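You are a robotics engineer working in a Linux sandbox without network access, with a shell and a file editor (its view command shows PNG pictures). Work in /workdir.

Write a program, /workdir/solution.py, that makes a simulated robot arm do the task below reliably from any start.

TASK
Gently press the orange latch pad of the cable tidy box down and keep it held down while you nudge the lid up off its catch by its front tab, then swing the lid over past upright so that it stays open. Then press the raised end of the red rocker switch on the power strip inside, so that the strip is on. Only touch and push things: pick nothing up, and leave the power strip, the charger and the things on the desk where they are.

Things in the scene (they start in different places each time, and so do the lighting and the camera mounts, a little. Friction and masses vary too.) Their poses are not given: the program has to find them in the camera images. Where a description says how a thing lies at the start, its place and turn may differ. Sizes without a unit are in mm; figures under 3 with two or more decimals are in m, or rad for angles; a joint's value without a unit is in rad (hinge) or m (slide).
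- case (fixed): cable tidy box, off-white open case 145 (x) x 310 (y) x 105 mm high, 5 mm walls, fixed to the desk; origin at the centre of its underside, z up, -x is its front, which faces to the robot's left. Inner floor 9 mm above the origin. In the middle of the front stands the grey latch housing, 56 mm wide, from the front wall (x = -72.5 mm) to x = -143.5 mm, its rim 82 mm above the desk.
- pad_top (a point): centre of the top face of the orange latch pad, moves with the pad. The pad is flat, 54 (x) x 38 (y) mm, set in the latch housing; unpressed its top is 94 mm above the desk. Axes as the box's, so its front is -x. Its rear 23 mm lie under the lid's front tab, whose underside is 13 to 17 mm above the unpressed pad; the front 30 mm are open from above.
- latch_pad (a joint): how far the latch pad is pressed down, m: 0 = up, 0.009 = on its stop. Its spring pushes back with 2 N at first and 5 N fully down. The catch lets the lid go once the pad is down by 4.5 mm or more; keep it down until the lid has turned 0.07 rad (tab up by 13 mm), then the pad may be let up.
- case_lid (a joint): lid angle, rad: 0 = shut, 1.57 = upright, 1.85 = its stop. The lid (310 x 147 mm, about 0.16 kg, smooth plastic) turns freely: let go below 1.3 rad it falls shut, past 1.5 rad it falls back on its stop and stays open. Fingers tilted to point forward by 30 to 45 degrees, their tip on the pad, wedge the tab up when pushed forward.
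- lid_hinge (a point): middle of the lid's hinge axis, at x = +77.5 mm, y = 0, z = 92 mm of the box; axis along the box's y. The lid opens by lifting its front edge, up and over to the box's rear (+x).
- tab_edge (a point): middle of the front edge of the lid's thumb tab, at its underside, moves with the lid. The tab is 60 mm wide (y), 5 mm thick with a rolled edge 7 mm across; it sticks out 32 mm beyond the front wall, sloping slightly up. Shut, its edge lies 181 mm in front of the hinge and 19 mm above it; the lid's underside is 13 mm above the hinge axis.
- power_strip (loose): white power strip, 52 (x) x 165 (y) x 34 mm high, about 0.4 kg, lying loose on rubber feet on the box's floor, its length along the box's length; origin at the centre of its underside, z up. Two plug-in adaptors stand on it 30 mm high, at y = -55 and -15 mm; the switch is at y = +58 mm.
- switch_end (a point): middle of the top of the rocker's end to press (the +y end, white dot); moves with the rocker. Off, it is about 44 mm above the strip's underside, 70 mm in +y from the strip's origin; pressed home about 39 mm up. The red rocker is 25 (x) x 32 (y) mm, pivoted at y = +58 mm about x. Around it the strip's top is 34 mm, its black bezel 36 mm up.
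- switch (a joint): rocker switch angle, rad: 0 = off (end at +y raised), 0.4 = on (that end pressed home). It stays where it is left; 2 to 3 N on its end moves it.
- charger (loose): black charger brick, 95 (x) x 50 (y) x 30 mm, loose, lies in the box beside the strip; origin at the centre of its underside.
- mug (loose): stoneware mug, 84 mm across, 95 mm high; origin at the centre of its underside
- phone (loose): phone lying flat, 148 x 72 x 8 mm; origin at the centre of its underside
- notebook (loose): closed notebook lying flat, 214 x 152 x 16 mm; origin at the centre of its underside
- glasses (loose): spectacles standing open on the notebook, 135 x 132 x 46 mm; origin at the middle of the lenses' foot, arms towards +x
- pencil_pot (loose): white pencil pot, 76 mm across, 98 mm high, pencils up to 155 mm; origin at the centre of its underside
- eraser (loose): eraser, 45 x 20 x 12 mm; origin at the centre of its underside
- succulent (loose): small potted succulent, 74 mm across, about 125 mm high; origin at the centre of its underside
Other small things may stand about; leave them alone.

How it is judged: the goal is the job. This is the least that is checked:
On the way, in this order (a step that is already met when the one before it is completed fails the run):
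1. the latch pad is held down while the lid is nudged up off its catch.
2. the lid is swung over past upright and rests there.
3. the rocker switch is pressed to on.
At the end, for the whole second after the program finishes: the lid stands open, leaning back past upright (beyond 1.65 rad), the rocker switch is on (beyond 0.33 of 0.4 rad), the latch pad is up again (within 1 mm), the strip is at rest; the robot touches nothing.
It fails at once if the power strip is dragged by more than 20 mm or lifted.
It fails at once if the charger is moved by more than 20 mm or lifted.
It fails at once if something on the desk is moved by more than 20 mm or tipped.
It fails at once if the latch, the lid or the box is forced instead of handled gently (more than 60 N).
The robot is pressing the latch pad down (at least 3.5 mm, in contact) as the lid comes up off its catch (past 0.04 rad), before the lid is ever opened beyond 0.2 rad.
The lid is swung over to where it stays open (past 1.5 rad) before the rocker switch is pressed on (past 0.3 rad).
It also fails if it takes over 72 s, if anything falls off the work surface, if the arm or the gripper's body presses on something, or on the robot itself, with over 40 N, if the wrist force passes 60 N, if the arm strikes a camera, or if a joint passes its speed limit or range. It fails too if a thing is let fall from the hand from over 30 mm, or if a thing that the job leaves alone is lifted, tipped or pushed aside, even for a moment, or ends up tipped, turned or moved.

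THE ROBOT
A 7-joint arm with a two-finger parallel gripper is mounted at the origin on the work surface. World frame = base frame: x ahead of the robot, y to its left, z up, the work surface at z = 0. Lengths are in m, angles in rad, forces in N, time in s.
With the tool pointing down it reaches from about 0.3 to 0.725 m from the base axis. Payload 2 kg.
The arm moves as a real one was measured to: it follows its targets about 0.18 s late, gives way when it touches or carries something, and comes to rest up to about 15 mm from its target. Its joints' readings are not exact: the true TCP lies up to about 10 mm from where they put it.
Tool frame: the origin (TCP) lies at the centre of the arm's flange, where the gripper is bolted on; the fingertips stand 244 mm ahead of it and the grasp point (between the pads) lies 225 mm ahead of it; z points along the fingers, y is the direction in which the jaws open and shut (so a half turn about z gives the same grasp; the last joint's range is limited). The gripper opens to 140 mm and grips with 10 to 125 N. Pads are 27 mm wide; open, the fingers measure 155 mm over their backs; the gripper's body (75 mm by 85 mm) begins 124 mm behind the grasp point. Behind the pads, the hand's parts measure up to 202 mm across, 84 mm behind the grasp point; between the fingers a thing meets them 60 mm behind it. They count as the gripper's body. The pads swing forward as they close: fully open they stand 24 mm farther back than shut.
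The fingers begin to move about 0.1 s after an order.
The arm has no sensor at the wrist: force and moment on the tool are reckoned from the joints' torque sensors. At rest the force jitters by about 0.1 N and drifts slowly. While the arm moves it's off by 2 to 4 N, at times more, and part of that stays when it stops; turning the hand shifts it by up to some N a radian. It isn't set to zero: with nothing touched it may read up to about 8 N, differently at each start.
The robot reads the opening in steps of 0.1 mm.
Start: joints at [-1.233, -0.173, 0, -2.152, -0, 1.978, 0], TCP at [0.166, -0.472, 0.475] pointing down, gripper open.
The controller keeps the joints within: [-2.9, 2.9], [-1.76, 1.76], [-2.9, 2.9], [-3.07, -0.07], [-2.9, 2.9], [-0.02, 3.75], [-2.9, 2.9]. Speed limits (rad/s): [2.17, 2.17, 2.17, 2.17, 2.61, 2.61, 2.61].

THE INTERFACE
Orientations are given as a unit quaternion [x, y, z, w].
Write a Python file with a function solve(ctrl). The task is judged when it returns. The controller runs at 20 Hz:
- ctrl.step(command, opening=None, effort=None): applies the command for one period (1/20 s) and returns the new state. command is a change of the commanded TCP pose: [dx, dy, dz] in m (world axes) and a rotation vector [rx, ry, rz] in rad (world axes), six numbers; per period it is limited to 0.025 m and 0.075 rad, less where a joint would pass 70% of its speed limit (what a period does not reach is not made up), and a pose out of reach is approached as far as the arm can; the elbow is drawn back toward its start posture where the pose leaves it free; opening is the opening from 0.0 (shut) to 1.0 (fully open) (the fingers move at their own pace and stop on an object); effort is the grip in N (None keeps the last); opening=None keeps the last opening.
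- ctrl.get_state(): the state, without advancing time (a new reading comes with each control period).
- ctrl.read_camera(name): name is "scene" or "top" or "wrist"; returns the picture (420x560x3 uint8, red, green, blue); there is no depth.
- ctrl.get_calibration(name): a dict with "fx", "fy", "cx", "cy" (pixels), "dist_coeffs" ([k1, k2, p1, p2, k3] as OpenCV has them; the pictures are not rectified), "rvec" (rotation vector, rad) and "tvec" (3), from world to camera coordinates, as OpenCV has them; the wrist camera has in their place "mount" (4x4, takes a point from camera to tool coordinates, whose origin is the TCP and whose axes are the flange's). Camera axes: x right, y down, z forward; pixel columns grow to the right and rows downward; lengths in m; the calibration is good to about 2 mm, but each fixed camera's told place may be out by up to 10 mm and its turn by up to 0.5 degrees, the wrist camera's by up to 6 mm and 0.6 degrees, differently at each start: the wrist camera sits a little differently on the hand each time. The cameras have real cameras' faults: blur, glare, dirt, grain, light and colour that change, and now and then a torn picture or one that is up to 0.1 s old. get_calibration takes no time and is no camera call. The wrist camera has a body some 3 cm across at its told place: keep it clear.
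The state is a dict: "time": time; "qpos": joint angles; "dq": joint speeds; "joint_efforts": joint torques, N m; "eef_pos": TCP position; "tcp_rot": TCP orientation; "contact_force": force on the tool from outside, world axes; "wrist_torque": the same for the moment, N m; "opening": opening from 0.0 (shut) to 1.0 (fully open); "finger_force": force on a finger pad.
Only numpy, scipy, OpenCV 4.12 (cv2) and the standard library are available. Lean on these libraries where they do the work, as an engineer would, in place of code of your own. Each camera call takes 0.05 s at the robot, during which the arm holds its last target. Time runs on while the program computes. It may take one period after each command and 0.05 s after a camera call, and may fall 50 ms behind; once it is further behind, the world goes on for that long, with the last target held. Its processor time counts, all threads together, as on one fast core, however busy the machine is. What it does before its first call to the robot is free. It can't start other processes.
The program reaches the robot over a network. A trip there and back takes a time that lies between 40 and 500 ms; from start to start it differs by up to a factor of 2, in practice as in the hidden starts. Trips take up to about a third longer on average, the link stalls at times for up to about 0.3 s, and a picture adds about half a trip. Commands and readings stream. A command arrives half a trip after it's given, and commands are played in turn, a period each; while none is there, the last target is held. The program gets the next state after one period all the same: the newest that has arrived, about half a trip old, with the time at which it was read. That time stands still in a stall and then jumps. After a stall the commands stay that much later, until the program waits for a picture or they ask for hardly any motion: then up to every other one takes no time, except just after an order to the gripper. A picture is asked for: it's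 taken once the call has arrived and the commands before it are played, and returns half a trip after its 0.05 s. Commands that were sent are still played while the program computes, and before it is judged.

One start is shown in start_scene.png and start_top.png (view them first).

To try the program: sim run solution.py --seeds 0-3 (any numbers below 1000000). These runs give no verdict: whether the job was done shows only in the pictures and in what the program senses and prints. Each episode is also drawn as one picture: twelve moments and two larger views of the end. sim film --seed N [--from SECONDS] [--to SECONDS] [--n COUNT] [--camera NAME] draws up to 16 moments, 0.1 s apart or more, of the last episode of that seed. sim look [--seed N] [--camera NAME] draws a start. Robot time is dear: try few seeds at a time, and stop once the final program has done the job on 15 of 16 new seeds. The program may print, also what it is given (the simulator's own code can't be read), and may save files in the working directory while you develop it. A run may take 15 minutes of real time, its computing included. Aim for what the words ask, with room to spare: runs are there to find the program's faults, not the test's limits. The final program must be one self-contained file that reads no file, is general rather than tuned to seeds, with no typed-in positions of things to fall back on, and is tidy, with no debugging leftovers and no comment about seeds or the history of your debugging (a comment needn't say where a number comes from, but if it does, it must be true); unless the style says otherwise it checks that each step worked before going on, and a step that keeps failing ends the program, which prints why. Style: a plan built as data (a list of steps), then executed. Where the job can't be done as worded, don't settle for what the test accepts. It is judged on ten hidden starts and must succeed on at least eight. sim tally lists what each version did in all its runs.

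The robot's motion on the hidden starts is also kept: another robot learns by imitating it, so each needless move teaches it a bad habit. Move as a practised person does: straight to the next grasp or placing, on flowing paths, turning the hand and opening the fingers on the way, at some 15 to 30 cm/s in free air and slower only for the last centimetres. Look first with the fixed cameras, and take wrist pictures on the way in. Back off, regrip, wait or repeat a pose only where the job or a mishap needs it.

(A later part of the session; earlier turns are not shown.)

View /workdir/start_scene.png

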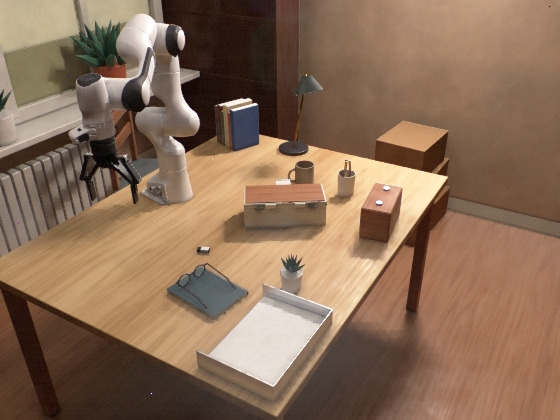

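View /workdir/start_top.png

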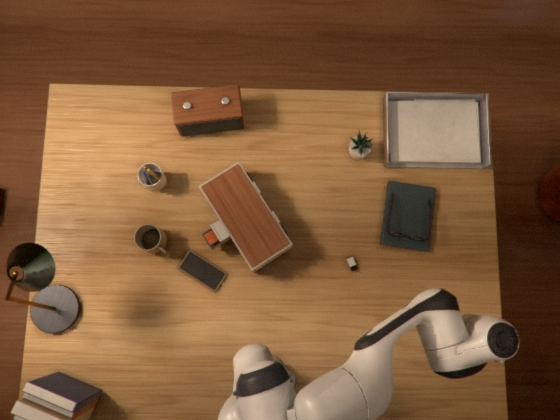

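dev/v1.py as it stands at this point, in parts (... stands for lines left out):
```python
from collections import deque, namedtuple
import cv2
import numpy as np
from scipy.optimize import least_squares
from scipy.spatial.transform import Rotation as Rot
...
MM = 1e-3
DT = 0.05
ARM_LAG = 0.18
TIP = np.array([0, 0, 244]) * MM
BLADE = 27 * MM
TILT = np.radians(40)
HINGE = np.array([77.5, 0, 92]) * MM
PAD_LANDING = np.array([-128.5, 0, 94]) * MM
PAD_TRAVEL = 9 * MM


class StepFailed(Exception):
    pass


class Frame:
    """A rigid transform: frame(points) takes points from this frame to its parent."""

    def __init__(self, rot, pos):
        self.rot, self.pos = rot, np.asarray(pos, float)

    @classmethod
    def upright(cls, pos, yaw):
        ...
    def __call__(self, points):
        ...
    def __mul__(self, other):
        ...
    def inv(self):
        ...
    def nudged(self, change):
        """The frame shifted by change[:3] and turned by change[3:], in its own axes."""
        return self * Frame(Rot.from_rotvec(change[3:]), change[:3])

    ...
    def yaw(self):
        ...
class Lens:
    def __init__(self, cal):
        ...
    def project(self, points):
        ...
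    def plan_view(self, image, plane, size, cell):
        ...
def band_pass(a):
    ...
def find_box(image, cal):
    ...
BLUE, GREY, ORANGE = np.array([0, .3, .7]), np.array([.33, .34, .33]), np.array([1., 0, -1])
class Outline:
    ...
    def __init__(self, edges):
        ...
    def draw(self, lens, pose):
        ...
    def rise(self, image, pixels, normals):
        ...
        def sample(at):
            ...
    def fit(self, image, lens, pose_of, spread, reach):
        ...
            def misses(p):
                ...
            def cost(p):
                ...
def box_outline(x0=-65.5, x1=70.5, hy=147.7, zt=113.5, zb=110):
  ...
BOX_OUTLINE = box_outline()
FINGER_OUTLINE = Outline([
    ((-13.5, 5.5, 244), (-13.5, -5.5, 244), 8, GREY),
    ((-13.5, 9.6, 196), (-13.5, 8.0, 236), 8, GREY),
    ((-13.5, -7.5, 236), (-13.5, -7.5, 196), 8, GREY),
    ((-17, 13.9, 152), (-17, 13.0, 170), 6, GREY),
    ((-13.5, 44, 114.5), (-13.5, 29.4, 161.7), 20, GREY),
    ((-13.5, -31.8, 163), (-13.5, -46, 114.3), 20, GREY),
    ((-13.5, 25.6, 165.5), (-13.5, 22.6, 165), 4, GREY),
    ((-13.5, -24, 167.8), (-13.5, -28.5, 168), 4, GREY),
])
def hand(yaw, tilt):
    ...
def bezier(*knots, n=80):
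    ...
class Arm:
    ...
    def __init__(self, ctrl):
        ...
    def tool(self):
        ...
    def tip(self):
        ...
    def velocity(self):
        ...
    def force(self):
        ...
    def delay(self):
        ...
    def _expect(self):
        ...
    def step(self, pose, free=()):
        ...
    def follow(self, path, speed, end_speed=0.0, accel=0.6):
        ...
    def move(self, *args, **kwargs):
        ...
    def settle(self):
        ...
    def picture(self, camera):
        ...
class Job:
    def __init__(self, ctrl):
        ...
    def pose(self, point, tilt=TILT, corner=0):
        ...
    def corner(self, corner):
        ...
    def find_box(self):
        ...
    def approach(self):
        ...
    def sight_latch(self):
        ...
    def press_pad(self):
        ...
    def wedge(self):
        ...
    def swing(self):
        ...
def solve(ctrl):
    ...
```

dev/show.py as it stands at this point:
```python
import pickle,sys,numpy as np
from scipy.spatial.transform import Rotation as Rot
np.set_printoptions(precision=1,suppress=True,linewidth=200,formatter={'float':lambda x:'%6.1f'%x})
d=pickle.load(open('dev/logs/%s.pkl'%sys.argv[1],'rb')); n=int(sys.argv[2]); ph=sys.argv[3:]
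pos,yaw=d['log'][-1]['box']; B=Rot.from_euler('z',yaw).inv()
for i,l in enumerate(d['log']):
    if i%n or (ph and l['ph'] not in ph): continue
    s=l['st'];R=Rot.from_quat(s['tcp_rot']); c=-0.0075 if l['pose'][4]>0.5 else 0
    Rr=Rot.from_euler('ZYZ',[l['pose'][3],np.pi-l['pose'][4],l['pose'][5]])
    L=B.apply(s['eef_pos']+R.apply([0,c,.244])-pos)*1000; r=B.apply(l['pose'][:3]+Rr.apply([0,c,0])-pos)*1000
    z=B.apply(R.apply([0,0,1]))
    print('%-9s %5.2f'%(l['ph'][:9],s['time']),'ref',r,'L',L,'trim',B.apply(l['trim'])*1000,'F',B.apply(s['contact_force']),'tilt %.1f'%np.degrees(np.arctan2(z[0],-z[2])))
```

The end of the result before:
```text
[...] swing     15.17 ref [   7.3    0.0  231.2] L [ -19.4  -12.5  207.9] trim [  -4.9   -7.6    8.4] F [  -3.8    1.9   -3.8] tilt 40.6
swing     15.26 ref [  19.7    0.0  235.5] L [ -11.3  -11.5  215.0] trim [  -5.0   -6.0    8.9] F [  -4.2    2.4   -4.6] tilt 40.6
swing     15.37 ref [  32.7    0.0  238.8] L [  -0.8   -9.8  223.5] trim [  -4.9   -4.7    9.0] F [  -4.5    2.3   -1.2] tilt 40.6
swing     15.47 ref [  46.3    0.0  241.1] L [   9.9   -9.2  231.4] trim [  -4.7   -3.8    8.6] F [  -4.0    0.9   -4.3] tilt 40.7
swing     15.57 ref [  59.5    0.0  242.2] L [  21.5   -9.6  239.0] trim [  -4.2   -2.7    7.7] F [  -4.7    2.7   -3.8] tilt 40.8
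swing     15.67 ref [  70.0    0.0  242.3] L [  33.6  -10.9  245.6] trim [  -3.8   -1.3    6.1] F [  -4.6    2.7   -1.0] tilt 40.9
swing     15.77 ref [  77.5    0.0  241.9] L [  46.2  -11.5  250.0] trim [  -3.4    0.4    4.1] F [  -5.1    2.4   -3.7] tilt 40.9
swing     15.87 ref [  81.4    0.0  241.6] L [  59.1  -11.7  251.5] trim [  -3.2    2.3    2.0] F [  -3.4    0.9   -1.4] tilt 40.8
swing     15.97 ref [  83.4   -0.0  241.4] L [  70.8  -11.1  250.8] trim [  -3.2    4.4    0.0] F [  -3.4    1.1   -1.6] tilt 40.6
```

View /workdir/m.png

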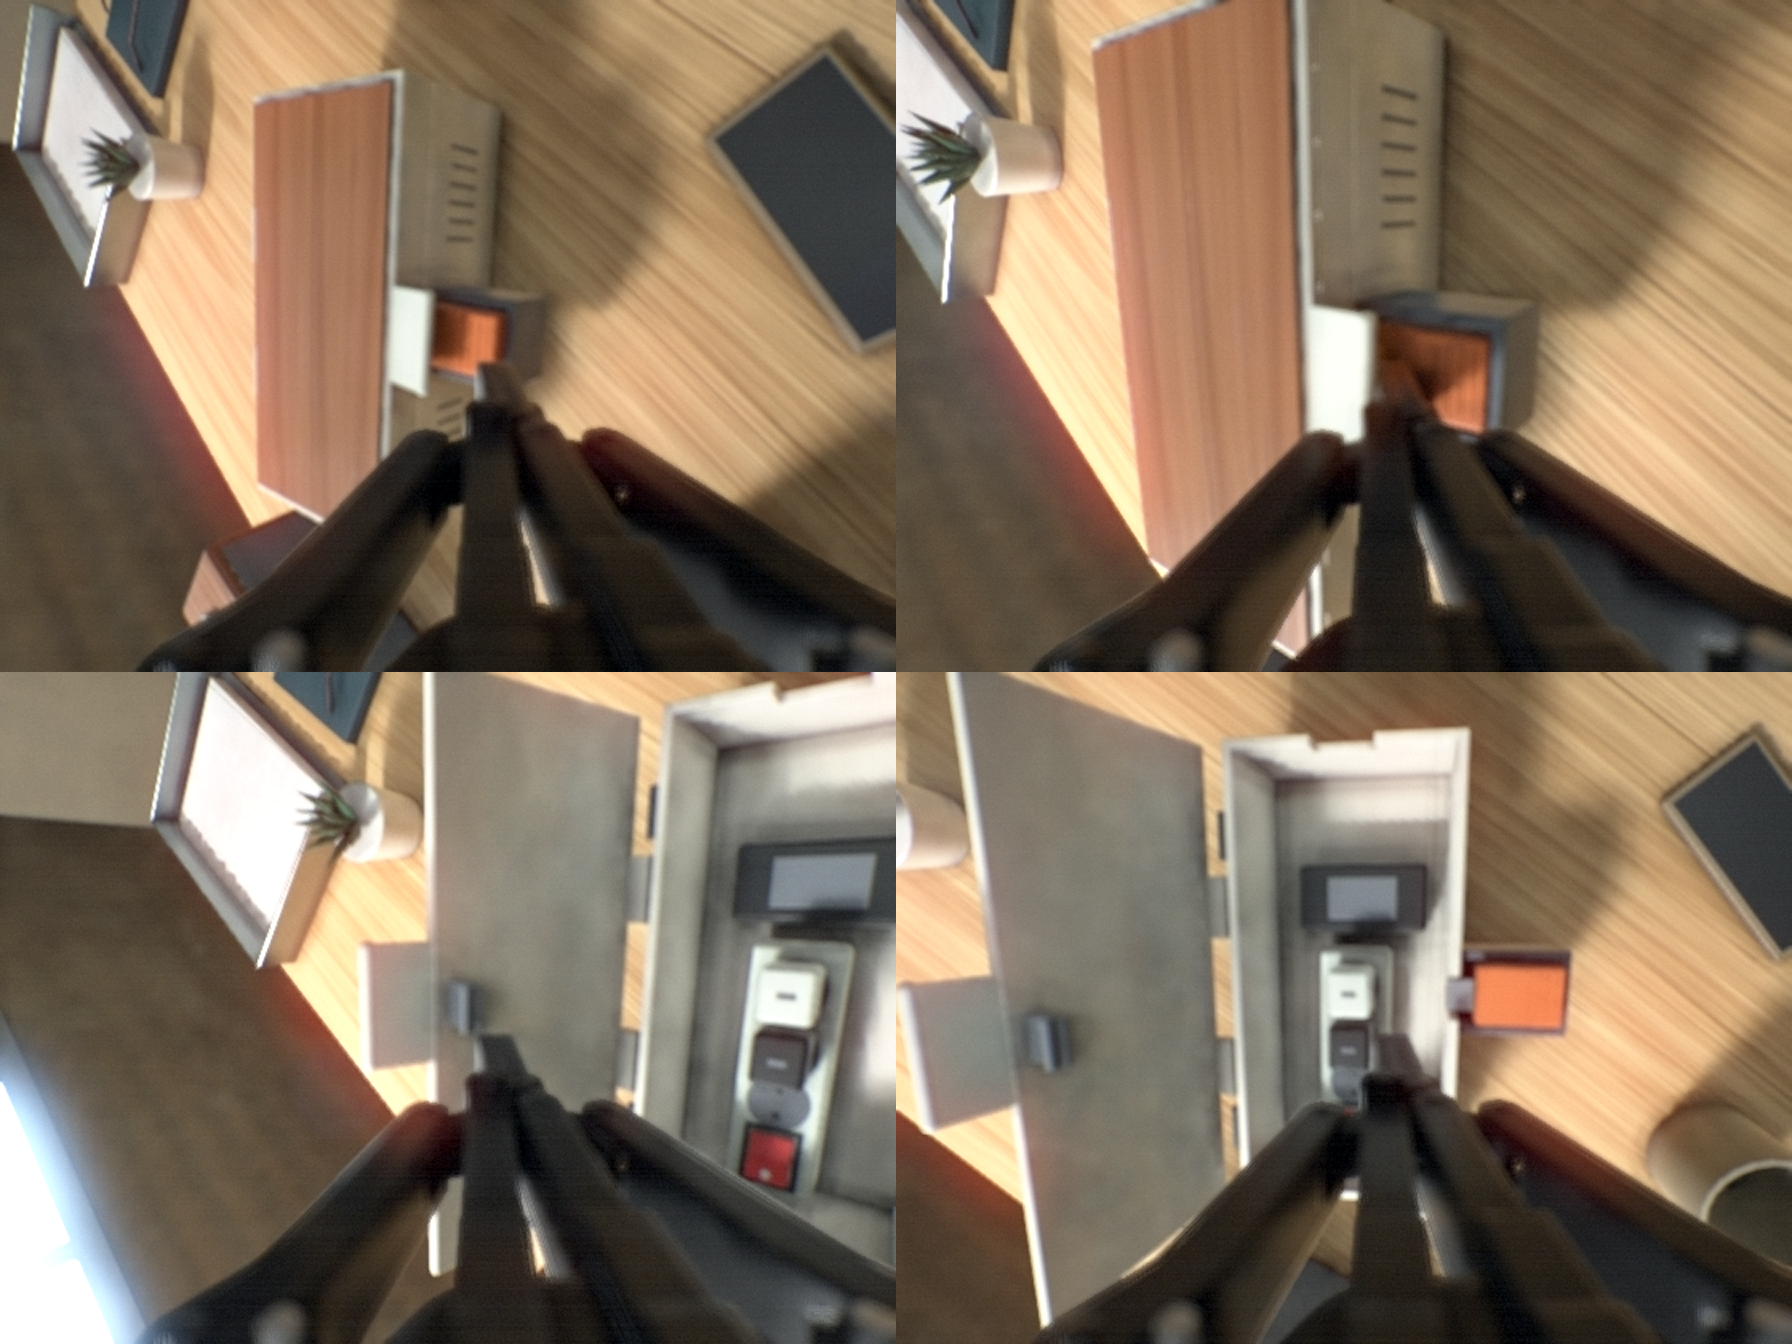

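```bash
cd /workdir; cat > solution.py <<'E'
"""Open the cable tidy box and switch on the power strip inside.

The shut fingers, tilted forward with one above the other, press the latch pad to its stop and slide
under the lid's tab. Rubber on the tab can lock a plain wedge, so the jaws then part a little: the
lower finger keeps the pad down while the upper one nudges the tab up. The upper finger carries the
lid over, and the shut fingers press the rocker.

Points are in the box's frame unless said otherwise. An arm pose is [x, y, z, heading, tilt]: the
place between the fingertips in the world, and the fingers' tilt from straight down towards the heading.
"""
from collections import deque, namedtuple

import cv2
import numpy as np
from scipy.optimize import brentq, least_squares
from scipy.spatial.transform import Rotation as Rot

cv2.setNumThreads(1)
MM = 1e-3

# The robot
DT = 0.05
ARM_LAG = 0.18
STIFFNESS = 800.0                            # N/m at the fingertips, roughly
FORCE_LIMIT = 30.0
TIP = np.array([0, 0, 244]) * MM             # tool frame
STROKE = 140 * MM
FINGER_THICKNESS = 7.5 * MM
FINGER_WIDTH = 27 * MM
UPPER, LOWER = 1, -1

# The box and the switch
HINGE = np.array([77.5, 0, 92]) * MM
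TAB_ROLL = np.array([-101, 0, 114.5]) * MM   # axis of the tab's rolled edge, lid shut
TAB_ROLL_RADIUS = 3.5 * MM
PAD_UP, PAD_DOWN = 94 * MM, 85 * MM
INNER_HALF = np.array([67.5, 150]) * MM
ROCKER_HEIGHT = 50.5 * MM                    # its top, over the pivot

# How the job is done
TILT = np.radians(45)
LANDING = np.array([-119 * MM, 0, PAD_UP])   # where the lower fingertip meets the pad
UNDER_TAB = -109 * MM                        # how far it slides before the jaws part
PAD_FORCE = 7.5
LID_FREE = 0.11                              # rad; the catch is cleared at 0.07
SWING_RADIUS = 162 * MM                      # of the upper fingertip about the hinge: under the tab
SWING_END = 1.70                             # its angle there once the lid is upright
ROCKER_LEVER = 9.5 * MM                      # from the pivot to the near side of the fingertips
ROCKER_FORCE = 7.5
HOVER = 145 * MM
TRIES = 3
TIME_LIMIT = 55.0                            # no new try after this


class StepFailed(Exception):
    pass


# ---------------------------------------------------------------- geometry

class Frame:
    """A rigid transform: frame(points) takes points from this frame to its parent."""

    def __init__(self, rot, pos):
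        self.rot, self.pos = rot, np.asarray(pos, float)

    @classmethod
    def upright(cls, pos, yaw=0.0):
        return cls(Rot.from_euler("z", yaw), pos)

    def __call__(self, points):
        return self.rot.apply(points) + self.pos

    def __mul__(self, other):
        return Frame(self.rot * other.rot, self(other.pos))

    def inv(self):
        return Frame(self.rot.inv(), -self.rot.inv().apply(self.pos))

    def nudged(self, change):
        """The frame shifted by change[:3] and turned by change[3:], in its own axes."""
        return self * Frame(Rot.from_rotvec(change[3:]), change[:3])

    @property
    def yaw(self):
        x = self.rot.apply([1, 0, 0])
        return np.arctan2(x[1], x[0])


def hand(heading, tilt):
    """Tool orientation with the jaws' direction (+y: the upper finger) in the plane of the tilt."""
    return Rot.from_euler("ZYZ", [heading, np.pi - tilt, np.pi / 2])


def bezier(*knots, n=60):
    u = np.linspace(0, 1, n)[:, None, None]
    points = np.tile(np.array(knots, float), (n, 1, 1))
    while points.shape[1] > 1:
        points = (1 - u) * points[:, :-1] + u * points[:, 1:]
    return points[:, 0]


def about_hinge(point, angle):
    return HINGE + Rot.from_euler("y", angle).apply(point - HINGE)


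# ---------------------------------------------------------------- vision

class Lens:
    def __init__(self, cal):
        self.matrix = np.array([[cal["fx"], 0, cal["cx"]], [0, cal["fy"], cal["cy"]], [0, 0, 1]])
        self.dist = np.asarray(cal["dist_coeffs"], float)

    def project(self, points):
        return cv2.projectPoints(points, np.zeros(3), np.zeros(3), self.matrix, self.dist)[0][:, 0]

    def plan_view(self, image, plane, size, cell):
        """The picture redrawn in cells on the xy plane of `plane`, a frame in camera coordinates."""
        axes = plane.rot.as_matrix()
        to_cells = np.linalg.inv(np.c_[axes[:, 0] * cell, axes[:, 1] * cell, plane.pos])
        maps = cv2.initUndistortRectifyMap(self.matrix, self.dist, to_cells, np.eye(3), size, cv2.CV_32FC1)
        return cv2.remap(image, *maps, cv2.INTER_LINEAR, borderMode=cv2.BORDER_REPLICATE).astype(np.float32)


def band_pass(image):
    return cv2.GaussianBlur(image, (0, 0), 0.7) - cv2.GaussianBlur(image, (0, 0), 3)


def match_box(image, cal):
    """The box's frame from the top picture, by the lid's pale rim, the tab and the pad; and the match's score."""
    cell, side = 3 * MM, 121
    corner = np.array([0.10, -0.54, 0.108])  # of the searched part of the desk, at the lid's height
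    plane = Frame(Rot.from_rotvec(cal["rvec"]), cal["tvec"]) * Frame.upright(corner)
    view = np.log(Lens(cal).plan_view(image, plane, (290, 340), cell) + 12)
    pale = band_pass(view[..., 2] - 0.5 * view[..., 0])
    pale /= np.sqrt(cv2.GaussianBlur(pale * pale, (0, 0), 6) + 0.02 ** 2)

    drawing, mid = np.zeros((3 * side, 3 * side), np.float32), 3 * side // 2
    for x0, x1, half, paleness in [(-74, 73, 155, 1), (-69, 68, 150, -0.1), (-104, -74, 30, 1), (-134, -105, 19, -1)]:
        drawing[mid - half:mid + half + 1, mid + x0:mid + x1 + 1] = paleness
    pattern = band_pass(cv2.resize(drawing, (side, side), interpolation=cv2.INTER_AREA))
    pattern /= np.linalg.norm(pattern) * np.sqrt(np.count_nonzero(np.abs(pattern) > 0.05))

    matches = []
    for degrees in np.arange(-140, -20, 2.5):  # the front faces the robot's left
        turn = cv2.getRotationMatrix2D((side // 2, side // 2), -degrees, 1)
        scores = cv2.matchTemplate(pale, cv2.warpAffine(pattern, turn, (side, side)), cv2.TM_CCORR)
        _, score, _, place = cv2.minMaxLoc(scores)
        matches.append((score, place, degrees))
    score, place, degrees = max(matches)
    xy = corner[:2] + (np.array(place) + side // 2) * cell
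    return Frame.upright([*xy, 0], np.radians(degrees)), score


def match_rocker(image, lens, box_in_camera):
    """The middle of the reddest rocker-sized patch inside the box, and how much redder it is than its border."""
    corner = np.r_[-INNER_HALF, ROCKER_HEIGHT]
    size = tuple(round(n) for n in 2 * INNER_HALF / MM)
    view = lens.plan_view(image, box_in_camera * Frame.upright(corner), size, MM)
    red = (view[..., 0] - view[..., 1]) / (view[..., 0] + view[..., 1] + 20)
    patch, wider = cv2.blur(red, (25, 31)), cv2.blur(red, (37, 43))
    border = (wider * 37 * 43 - patch * 25 * 31) / (37 * 43 - 25 * 31)
    _, score, _, place = cv2.minMaxLoc(patch - border)
    return corner + np.r_[place, 0] * MM, score


class Outline:
    """Straight edges of a thing, each (from, to, number of samples, colour mix), in mm.

    Going along an edge in the picture, its mix of red, green and blue is stronger on the left.
    """

    def __init__(self, *edges):
        self.points = np.vstack([np.linspace(a, b, n) for a, b, n, _ in edges]) * MM
        self.along = np.vstack([np.tile(np.subtract(b, a), (n, 1)) for a, b, n, _ in edges]) * MM / 100
        self.mix = np.vstack([np.tile(mix, (n, 1)) for _, _, n, mix in edges])

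    def _draw(self, lens, pose):
        pixels = lens.project(pose(self.points))
        along = lens.project(pose(self.points + self.along)) - pixels
        along /= np.linalg.norm(along, axis=1, keepdims=True)
        return pixels, np.c_[along[:, 1], -along[:, 0]]

    def _contrast(self, image, candidates, normals):
        """The step in colour across the edge, for candidate pixels (sample, candidate, xy)."""
        left, right = (cv2.remap(image, (candidates + side * normals[:, None]).astype(np.float32), None,
                                 cv2.INTER_LINEAR, borderMode=cv2.BORDER_REPLICATE) for side in (1, -1))
        return np.einsum("sck,sk->sc", left - right, self.mix)

    def fit(self, image, lens, in_camera, spread, reach):
        """Find the change (six numbers, each expected within its spread) that lays the outline, placed at
        in_camera(change), on edges up to `reach` pixels away. Also returns the share of samples that agree."""
        image, spread, change = image.astype(np.float32), np.array(spread), np.zeros(6)
        pixels, normals = self._draw(lens, in_camera(change))
        shifts = np.mgrid[-reach:reach + 1:2, -reach:reach + 1:2].reshape(2, -1).T
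        votes = np.tanh(self._contrast(cv2.GaussianBlur(image, (0, 0), 2.5), pixels[:, None] + shifts, normals) / 8)
        pixels = pixels + shifts[votes.sum(0).argmax()]
        image = cv2.GaussianBlur(image, (0, 0), 1)

        def misses(c):
            return ((lens.project(in_camera(c)(self.points)) - found) * normals).sum(1)[seen]

        def cost(c):
            miss = misses(c)
            return np.r_[np.sign(miss) * np.sqrt(np.log1p(miss ** 2)), c / spread]

        for radius in (7, 4, 2.5):
            offsets = np.arange(-radius, radius + 0.1, 0.25)
            contrast = self._contrast(image, pixels[:, None] + offsets[:, None] * normals[:, None], normals)
            best = offsets[contrast.argmax(1)]
            found = pixels + best[:, None] * normals
            seen = (contrast.max(1) > 4) & (np.abs(best) < radius)
            change = least_squares(cost, change, x_scale=spread, max_nfev=12, ftol=1e-3).x
            pixels, normals = self._draw(lens, in_camera(change))
        return change, np.count_nonzero(np.abs(misses(change)) < 1.5) / len(self.points)


PALE, BRIGHT, NOT_ORANGE, NOT_RED = (0, 0.3, 0.7), (0.33, 0.34, 0.33), (-1, 0, 1), (-1, 1, 0)

# What the wrist camera sees of the shut box from the front: the lid's wooden panel, the tab, the pad.
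BOX_OUTLINE = Outline(
    ((70.5, 120, 115), (70.5, -140, 115), 30, PALE),
    ((64, -147.7, 115), (-60, -147.7, 115), 24, PALE),
    ((-65.5, -140, 111.5), (-65.5, 50, 111.5), 24, PALE),
    ((30, 147.7, 115), (64, 147.7, 115), 8, PALE),
    ((-103.7, 14, 112.5), (-103.7, -14, 112.5), 16, PALE),
    ((-130, -19, 94), (-104, -19, 94), 10, (-0.7, -0.3, 0)),
    ((-104, 19, 94), (-122, 19, 94), 6, NOT_ORANGE),
)
# The shut fingers and their links, in the tool frame.
FINGER_OUTLINE = Outline(
    ((-13.5, 5.5, 244), (-13.5, -5.5, 244), 8, BRIGHT),
    ((-13.5, 9.6, 196), (-13.5, 8.0, 236), 8, BRIGHT),
    ((-13.5, -7.5, 236), (-13.5, -7.5, 196), 8, BRIGHT),
    ((-17, 13.9, 152), (-17, 13.0, 170), 6, BRIGHT),
    ((-13.5, 44, 114.5), (-13.5, 29.4, 161.7), 20, BRIGHT),
    ((-13.5, -31.8, 163), (-13.5, -46, 114.3), 20, BRIGHT),
    ((-13.5, 25.6, 165.5), (-13.5, 22.6, 165), 4, BRIGHT),
    ((-13.5, -24, 167.8), (-13.5, -28.5, 168), 4, BRIGHT),
)
# The rocker's top, about its middle, with the +y end raised.
ROCKER_OUTLINE = Outline(
    ((12.5, 13, 2.6), (12.5, -13, -2.6), 12, NOT_RED),
    ((10, -16, -3.2), (-10, -16, -3.2), 12, NOT_RED),
    ((-12.5, -13, -2.6), (-12.5, 13, 2.6), 12, NOT_RED),
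    ((-10, 15.5, 3.2), (10, 15.5, 3.2), 12, NOT_RED),
)


# ---------------------------------------------------------------- motion

class Arm:
    """Leads the fingertips through poses, trimming away what joint friction leaves of the error."""

    def __init__(self, ctrl):
        self.ctrl = ctrl
        self.state = ctrl.get_state()
        self.sent = self.tool
        self.pose = np.r_[self.tip, self.tool.yaw - np.pi / 2, 0]
        self.speed = 0.0
        self.gap = 0.0                       # between the fingers, as ordered
        self.trim = np.zeros(3)              # integral part of the correction
        self.push = np.zeros(3)              # proportional part
        self.slack = np.zeros(3)             # left over from leaning on something; fades away
        self.expected = deque([self.tip] * 20, maxlen=20)  # where an arm without friction would have been
        self.tips = deque([self.tip] * 4, maxlen=4)
        self.forces = deque([self.state["contact_force"]] * 3, maxlen=3)
        self.no_load = self.force
        self.guarded = True
        self.trip = 0.5

    @property
    def tool(self):
        return Frame(Rot.from_quat(self.state["tcp_rot"]), self.state["eef_pos"])

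    @property
    def tip(self):
        return self.tool(TIP)

    @property
    def velocity(self):
        return (self.tips[-1] - self.tips[0]) / (DT * (len(self.tips) - 1))

    @property
    def force(self):
        return np.mean(self.forces, axis=0)

    @property
    def load(self):
        return self.force - self.no_load

    @property
    def delay(self):
        """Periods from a command to the first reading that can show it."""
        return round(self.trip / DT) + 1

    @property
    def pending(self):
        """The motion that has been ordered and is not in the readings yet."""
        return self.pose[:3] - self.expected[-self.delay]

    def _expect(self):
        last = self.expected[-1]
        self.expected.append(last + (self.pose[:3] - last) * DT / (ARM_LAG + DT))

    def step(self, pose, trim=True):
        self.pose = np.array(pose, float)
        self.slack *= 0.85
        rot = hand(*self.pose[3:])
        goal = Frame(rot, self.pose[:3] + self.trim + self.push + self.slack - rot.apply(TIP))
        command = np.r_[goal.pos - self.sent.pos, (rot * self.sent.rot.inv()).as_rotvec()]
        before = self.state["time"]
        self.state = self.ctrl.step(command, opening=self.gap / STROKE, effort=60)
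        self.sent = goal
        self._expect()
        if self.state["time"] <= before:     # the link has stalled
            return
        self.tips.append(self.tip)
        self.forces.append(self.state["contact_force"])
        if trim:
            self._trim()
        if self.guarded and np.linalg.norm(self.load) > FORCE_LIMIT:
            raise StepFailed("the hand met too much resistance")

    def _trim(self):
        error = self.expected[-self.delay] - self.tip
        drift = (self.expected[-self.delay] - self.expected[-self.delay - 1]) / DT
        error -= drift * (drift @ error) / (drift @ drift + 0.015 ** 2)  # being late on the path is no error
        gain = 0.5 / max(self.delay * DT, 0.2) / (1 + drift @ drift / 0.15 ** 2)
        self.trim = np.clip(self.trim + gain * DT * error, -0.025, 0.025)
        self.push += 0.5 * (gain * ARM_LAG * error - self.push)

    def lean(self, velocity, force):
        """One period in contact: move at `velocity` while coming to press down with `force`."""
        coming = self.load[2] + STIFFNESS * (velocity[2] * (self.delay * DT + ARM_LAG) - self.pending[2])
        rise = np.clip(0.012 * (coming - force), -0.03, 0.02)
        self.speed = 0.0
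        self.step(self.pose + np.r_[velocity + [0, 0, rise], 0, 0] * DT, trim=False)

    def let_go(self):
        """Start the next path from where the fingertips are, and let the pressure on them fade."""
        self.slack += self.pose[:3] + self.trim + self.push - self.tip
        self.pose[:3], self.trim, self.push, self.speed = self.tip, np.zeros(3), np.zeros(3), 0.0
        self.expected.extend([self.tip] * self.expected.maxlen)

    def follow(self, path, speed, end_speed=0.0, accel=0.6):
        """Yield, period by period, the poses along a path. `speed` may be given for each of its points."""
        change = np.diff(path, axis=0)
        lengths = np.maximum(np.linalg.norm(change[:, :3], axis=1), 0.25 * np.linalg.norm(change[:, 3:], axis=1))
        lengths += 1e-9
        v = np.ones(len(path)) * speed
        v[0], v[-1] = min(self.speed, v[0]), end_speed
        for i in range(1, len(v)):
            v[i] = min(v[i], np.sqrt(v[i - 1] ** 2 + 2 * accel * lengths[i - 1]))
        for i in reversed(range(len(v) - 1)):
            v[i] = min(v[i], np.sqrt(v[i + 1] ** 2 + 2 * accel * lengths[i]))
        times = np.r_[0, np.cumsum(2 * lengths / (v[:-1] + v[1:]))]
        for t in np.linspace(0, times[-1], int(np.ceil(times[-1] / DT)) + 1)[1:]:
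            self.speed = np.interp(t, times, v)
            yield np.array([np.interp(t, times, column) for column in path.T])

    def move(self, path, speed, end_speed=0.0):
        """Follow a path in free air; the force reading near its end is taken as no load."""
        readings = deque(maxlen=8)
        for pose in self.follow(path, speed, end_speed):
            self.step(pose)
            readings.append(self.state["contact_force"])
        self.no_load = np.median(readings, axis=0)

    def settle(self):
        for _ in range(20):
            self.step(self.pose)
            if np.linalg.norm(self.velocity) < 0.03:
                break

    def picture(self, camera):
        before = self.state["time"]
        image = self.ctrl.read_camera(camera)
        self.state = self.ctrl.get_state()
        waited = self.state["time"] - before
        self.trip = np.clip((waited - DT) / (1.5 if before > 0 else 1.0), DT, self.trip)
        for _ in range(round(waited / DT)):
            self._expect()
        self.tips.extend([self.tip] * self.tips.maxlen)
        return image


# ---------------------------------------------------------------- the job

class Job:
    """The steps of the job. Each raises StepFailed if it did not work."""

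    def __init__(self, ctrl):
        self.ctrl, self.arm = ctrl, Arm(ctrl)
        cal = ctrl.get_calibration("wrist")
        self.lens = Lens(cal)
        self.told_mount = self.mount = Frame(Rot.from_matrix(cal["mount"][:3, :3]), cal["mount"][:3, 3])
        self.box = None                      # in the world
        self.rocker = None                   # in the box; +y is the end to press

    def pose(self, point, tilt=0.0, finger=0):
        """The arm pose that puts the outer edge of a finger's tip, or else the tips' middle, at a point."""
        offset = finger * (FINGER_THICKNESS + self.arm.gap / 2) * np.array([np.cos(tilt), 0, np.sin(tilt)])
        return np.r_[self.box(point - offset), self.box.yaw, tilt]

    def fingertip(self, finger=0):
        """Where the outer edge of a finger's tip is, or else the tips' middle."""
        offset = finger * (FINGER_THICKNESS + self.arm.state["opening"] * STROKE / 2)
        return self.box.inv()(self.arm.tool(TIP + [0, offset, 0]))

    def lid_angle(self):
        """How far the lid must have turned for its tab to lie on the upper finger's back; below 0: clear of it."""
        normal, tip = (self.box.inv() * self.arm.tool).rot.apply([0, 1, 0]), self.fingertip(UPPER)
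        return brentq(lambda angle: normal @ (about_hinge(TAB_ROLL, angle) - tip) - TAB_ROLL_RADIUS, -1, 0.9)

    def to_camera(self):
        return (self.arm.tool * self.mount).inv()

    def find_box(self):
        self.box, score = match_box(self.arm.picture("top"), self.ctrl.get_calibration("top"))
        print('top', self.box.pos, self.box.yaw, score)  # DEV
        if score < 0.45:
            raise StepFailed("the box is not to be seen from above")

    def reach_latch(self):
        start, end = self.arm.pose, self.pose(LANDING + [-0.058, 0, 0.058], TILT, LOWER)
        ahead = end - start
        self.arm.move(bezier(start, start + ahead * [0.6, 0.15, 0, 0.4, 0.3],
                             end - ahead * [0, 0.08, 0, 0.15, 0.15] + [0, 0, 0.10, 0, 0], end), 0.3)
        self.arm.settle()

    def sight_latch(self):
        """Place the camera by the fingers in its picture, then the box by the camera."""
        image = self.arm.picture("wrist")
        change, share = FINGER_OUTLINE.fit(image, self.lens, lambda c: self.told_mount.nudged(c).inv(),
                                           [4 * MM] * 3 + [0.005] * 3, reach=16)
        print('mount', np.round(change * 1000, 1), share)  # DEV
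        if share < 0.4:
            raise StepFailed("the fingers are not clear in the wrist picture")
        self.mount = self.told_mount.nudged(change)
        anchor, to_camera = Frame.upright(LANDING), self.to_camera()
        guess = self.box * anchor
        change, share = BOX_OUTLINE.fit(image, self.lens, lambda c: to_camera * guess.nudged(c) * anchor.inv(),
                                        [0.03, 0.03, 0.01, 0.005, 0.005, 0.06], reach=44)
        print('box', np.round(change * 1000, 1), share)  # DEV
        if share < 0.55:
            raise StepFailed("the box is not clear in the wrist picture")
        found = guess.nudged(change)
        self.box = Frame.upright(found.pos, found.yaw) * anchor.inv()

    def press_pad(self):
        """Come in along the fingers, press the pad to its stop and slide under the tab."""
        arm, ahead = self.arm, self.box.rot.apply([1, 0, 0])
        way_in = [self.pose(LANDING + [-back, 0, back], TILT, LOWER) for back in (0.035, 0.0)]
        arm.move(bezier(arm.pose, *way_in), np.linspace(0.10, 0.03, 60), end_speed=0.03)
        for _ in range(100):
            x = self.fingertip(LOWER)[0]
            sliding = x < UNDER_TAB and -arm.load @ ahead < 18
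            arm.lean(0.022 * ahead * sliding, PAD_FORCE)
            if not sliding and arm.load[2] > PAD_FORCE - 1.5 and abs(arm.velocity[2]) < 0.003:
                break
        x, _, z = self.fingertip(LOWER)
        print('pressed', self.fingertip(LOWER) * 1000, self.box.rot.inv().apply(arm.load), self.lid_angle())  # DEV
        if abs(z - PAD_DOWN) > 9 * MM or x < UNDER_TAB - 6 * MM:
            raise StepFailed("the fingertip is not on the pressed pad under the tab")
        self.box = self.box * Frame.upright([0, 0, z - PAD_DOWN])  # the pad's stop gives the true height

    def nudge_lid(self):
        """Part the jaws, the hand giving way so that the upper finger rises and the lower one stays down."""
        arm, rate = self.arm, 0.035
        give_way = self.box.rot.apply([-np.cos(TILT), 0, np.sin(TILT)]) * rate / 2
        while self.lid_angle() < LID_FREE:
            if arm.gap > 55 * MM:
                raise StepFailed("the tab did not come up")
            arm.gap += rate * DT
            arm.lean(give_way, PAD_FORCE)
        print('nudged', self.fingertip(LOWER) * 1000, self.fingertip(UPPER) * 1000, self.box.rot.inv().apply(arm.load), arm.gap)  # DEV
        if self.fingertip(LOWER)[2] > PAD_UP - 4.5 * MM:
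            raise StepFailed("the pad came up before the lid was free")

    def swing_lid(self):
        """Carry the tab over on the upper fingertip, shutting the jaws on the way."""
        arm = self.arm
        arm.let_go()
        x, _, z = self.fingertip(UPPER) - HINGE
        angles = np.linspace(np.arctan2(z, -x), SWING_END, 80)
        radii = np.interp(angles, [angles[0], 0.6], [np.hypot(x, z), SWING_RADIUS])
        gaps = np.interp(angles, [0.4, 1.2], [arm.gap, 0])
        path = []
        for angle, radius, arm.gap in zip(angles, radii, gaps):
            path.append(np.r_[self.pose(about_hinge(HINGE - [radius, 0, 0], angle), TILT, UPPER), arm.gap])
        path = np.array(path)
        path[:, :3] += np.outer(np.interp(angles, [angles[0], 0.6], [1, 0]), arm.pose[:3] - path[0, :3])
        for *pose, arm.gap in arm.follow(path, 0.16, accel=0.3):
            arm.step(pose)
            if arm.load[2] < -12:
                raise StepFailed("the lid is still caught")
        print('swung', self.fingertip(UPPER) * 1000)  # DEV

    def reach_inside(self):
        arm = self.arm
        over = self.pose([0, 0.115, HOVER])
        arm.move(bezier(arm.pose, self.pose([0.02, 0.05, 0.22], TILT / 2), over), 0.25)
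        arm.settle()

    def sight_rocker(self):
        image, box_in_camera = self.arm.picture("wrist"), self.to_camera() * self.box
        middle, score = match_rocker(image, self.lens, box_in_camera)
        print('rocker', middle * 1000, score)  # DEV
        if score < 0.08:
            raise StepFailed("no red rocker is to be seen")
        guess = Frame.upright(middle)
        change, share = ROCKER_OUTLINE.fit(image, self.lens, lambda c: box_in_camera * guess.nudged(c),
                                           [5 * MM, 5 * MM, MM / 4, 0.002, 0.002, 0.1], reach=4)
        print('rocker fit', np.round(change * 1000, 1), share)  # DEV
        self.rocker = guess.nudged(change)

    def press_rocker(self):
        arm = self.arm
        spot = self.rocker([0, ROCKER_LEVER + FINGER_WIDTH / 2, 0])
        arm.move(bezier(arm.pose, self.pose(spot + [0, 0, 0.075]), self.pose(spot + [0, 0, 0.06]),
                        self.pose(spot + [0, 0, 0.002])), np.linspace(0.12, 0.03, 60), end_speed=0.03)
        for _ in range(60):
            arm.lean(np.zeros(3), ROCKER_FORCE)
            if arm.load[2] > ROCKER_FORCE - 1.5 and abs(arm.velocity[2]) < 0.003:
                break
        print('switch', (self.fingertip() - spot) * 1000, arm.load)  # DEV

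    def withdraw(self):
        arm = self.arm
        arm.let_go()
        x, y, _ = self.fingertip()
        arm.move(bezier(arm.pose, self.pose([x, y, HOVER])), 0.2)
        arm.settle()
        arm.picture('wrist')


def solve(ctrl):
    job = Job(ctrl)
    ctrl.job = job
    for f in [job.find_box, job.reach_latch, job.sight_latch, job.press_pad, job.nudge_lid, job.swing_lid, job.reach_inside, job.sight_rocker, job.press_rocker, job.withdraw]:
        ctrl.phase = f.__name__
        f()
E
python3 - <<'E'
s=open('dev/show.py').read()
s=s.replace("l['pose'][5]]","np.pi/2]").replace("c=-0.0075 if","c=-0.0075-0.07*s['opening'] if").replace("'tilt %.1f'%","'gap %.1f'%(140*s['opening']),'tilt %.1f'%")
open('dev/show.py','w').write(s)
E
cp dev/logs/31049.pkl dev/c1.pkl
cat > dev/t2.py <<'E'
import pickle,sys;sys.path.insert(0,'.')
from solution import *
np.set_printoptions(precision=1,suppress=True,linewidth=200)
d=pickle.load(open('dev/c1.pkl','rb')); c=d['cal']['wrist']; lens=Lens(c); tm=Frame(Rot.from_matrix(c['mount'][:3,:3]),c['mount'][:3,3])
P=d['pics'][2]; im=P['im']; s=P['st']
p,sh=FINGER_OUTLINE.fit(im,lens,lambda p:tm.nudged(p).inv(),np.r_[[.004]*3,[.005]*3],16); m=tm.nudged(p)
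tc=(Frame(Rot.from_quat(s['tcp_rot']),s['eef_pos'])*m).inv(); an=Frame.upright(LANDING); g=Frame.upright(*P['box'])*an
po=lambda p:tc*g.nudged(p)*an.inv()
q,sh2=BOX_OUTLINE.fit(im,lens,po,np.array([0.03,0.03,0.01,0.005,0.005,0.06]),44)
print(p*1000,sh,q*1000,sh2)
z=cv2.resize(im,None,fx=3,fy=3,interpolation=cv2.INTER_CUBIC)
for O,P in ((FINGER_OUTLINE,m.inv()),(BOX_OUTLINE,po(q))):
    for u in O._draw(lens,P)[0]: cv2.circle(z,tuple(np.int32(u*3+1.5).tolist()),2,(0,255,0),-1)
cv2.imwrite('m.png',z[...,::-1])
E
python3 dev/t2.py
```

View /workdir/m.png

```text
[ 3.6 -1.  -1.1  6.2  0.5 -4.3] 0.7948717948717948 [ -2.5   2.4   7.1   6.3   2.3 -51.5] 0.7711864406779662
```

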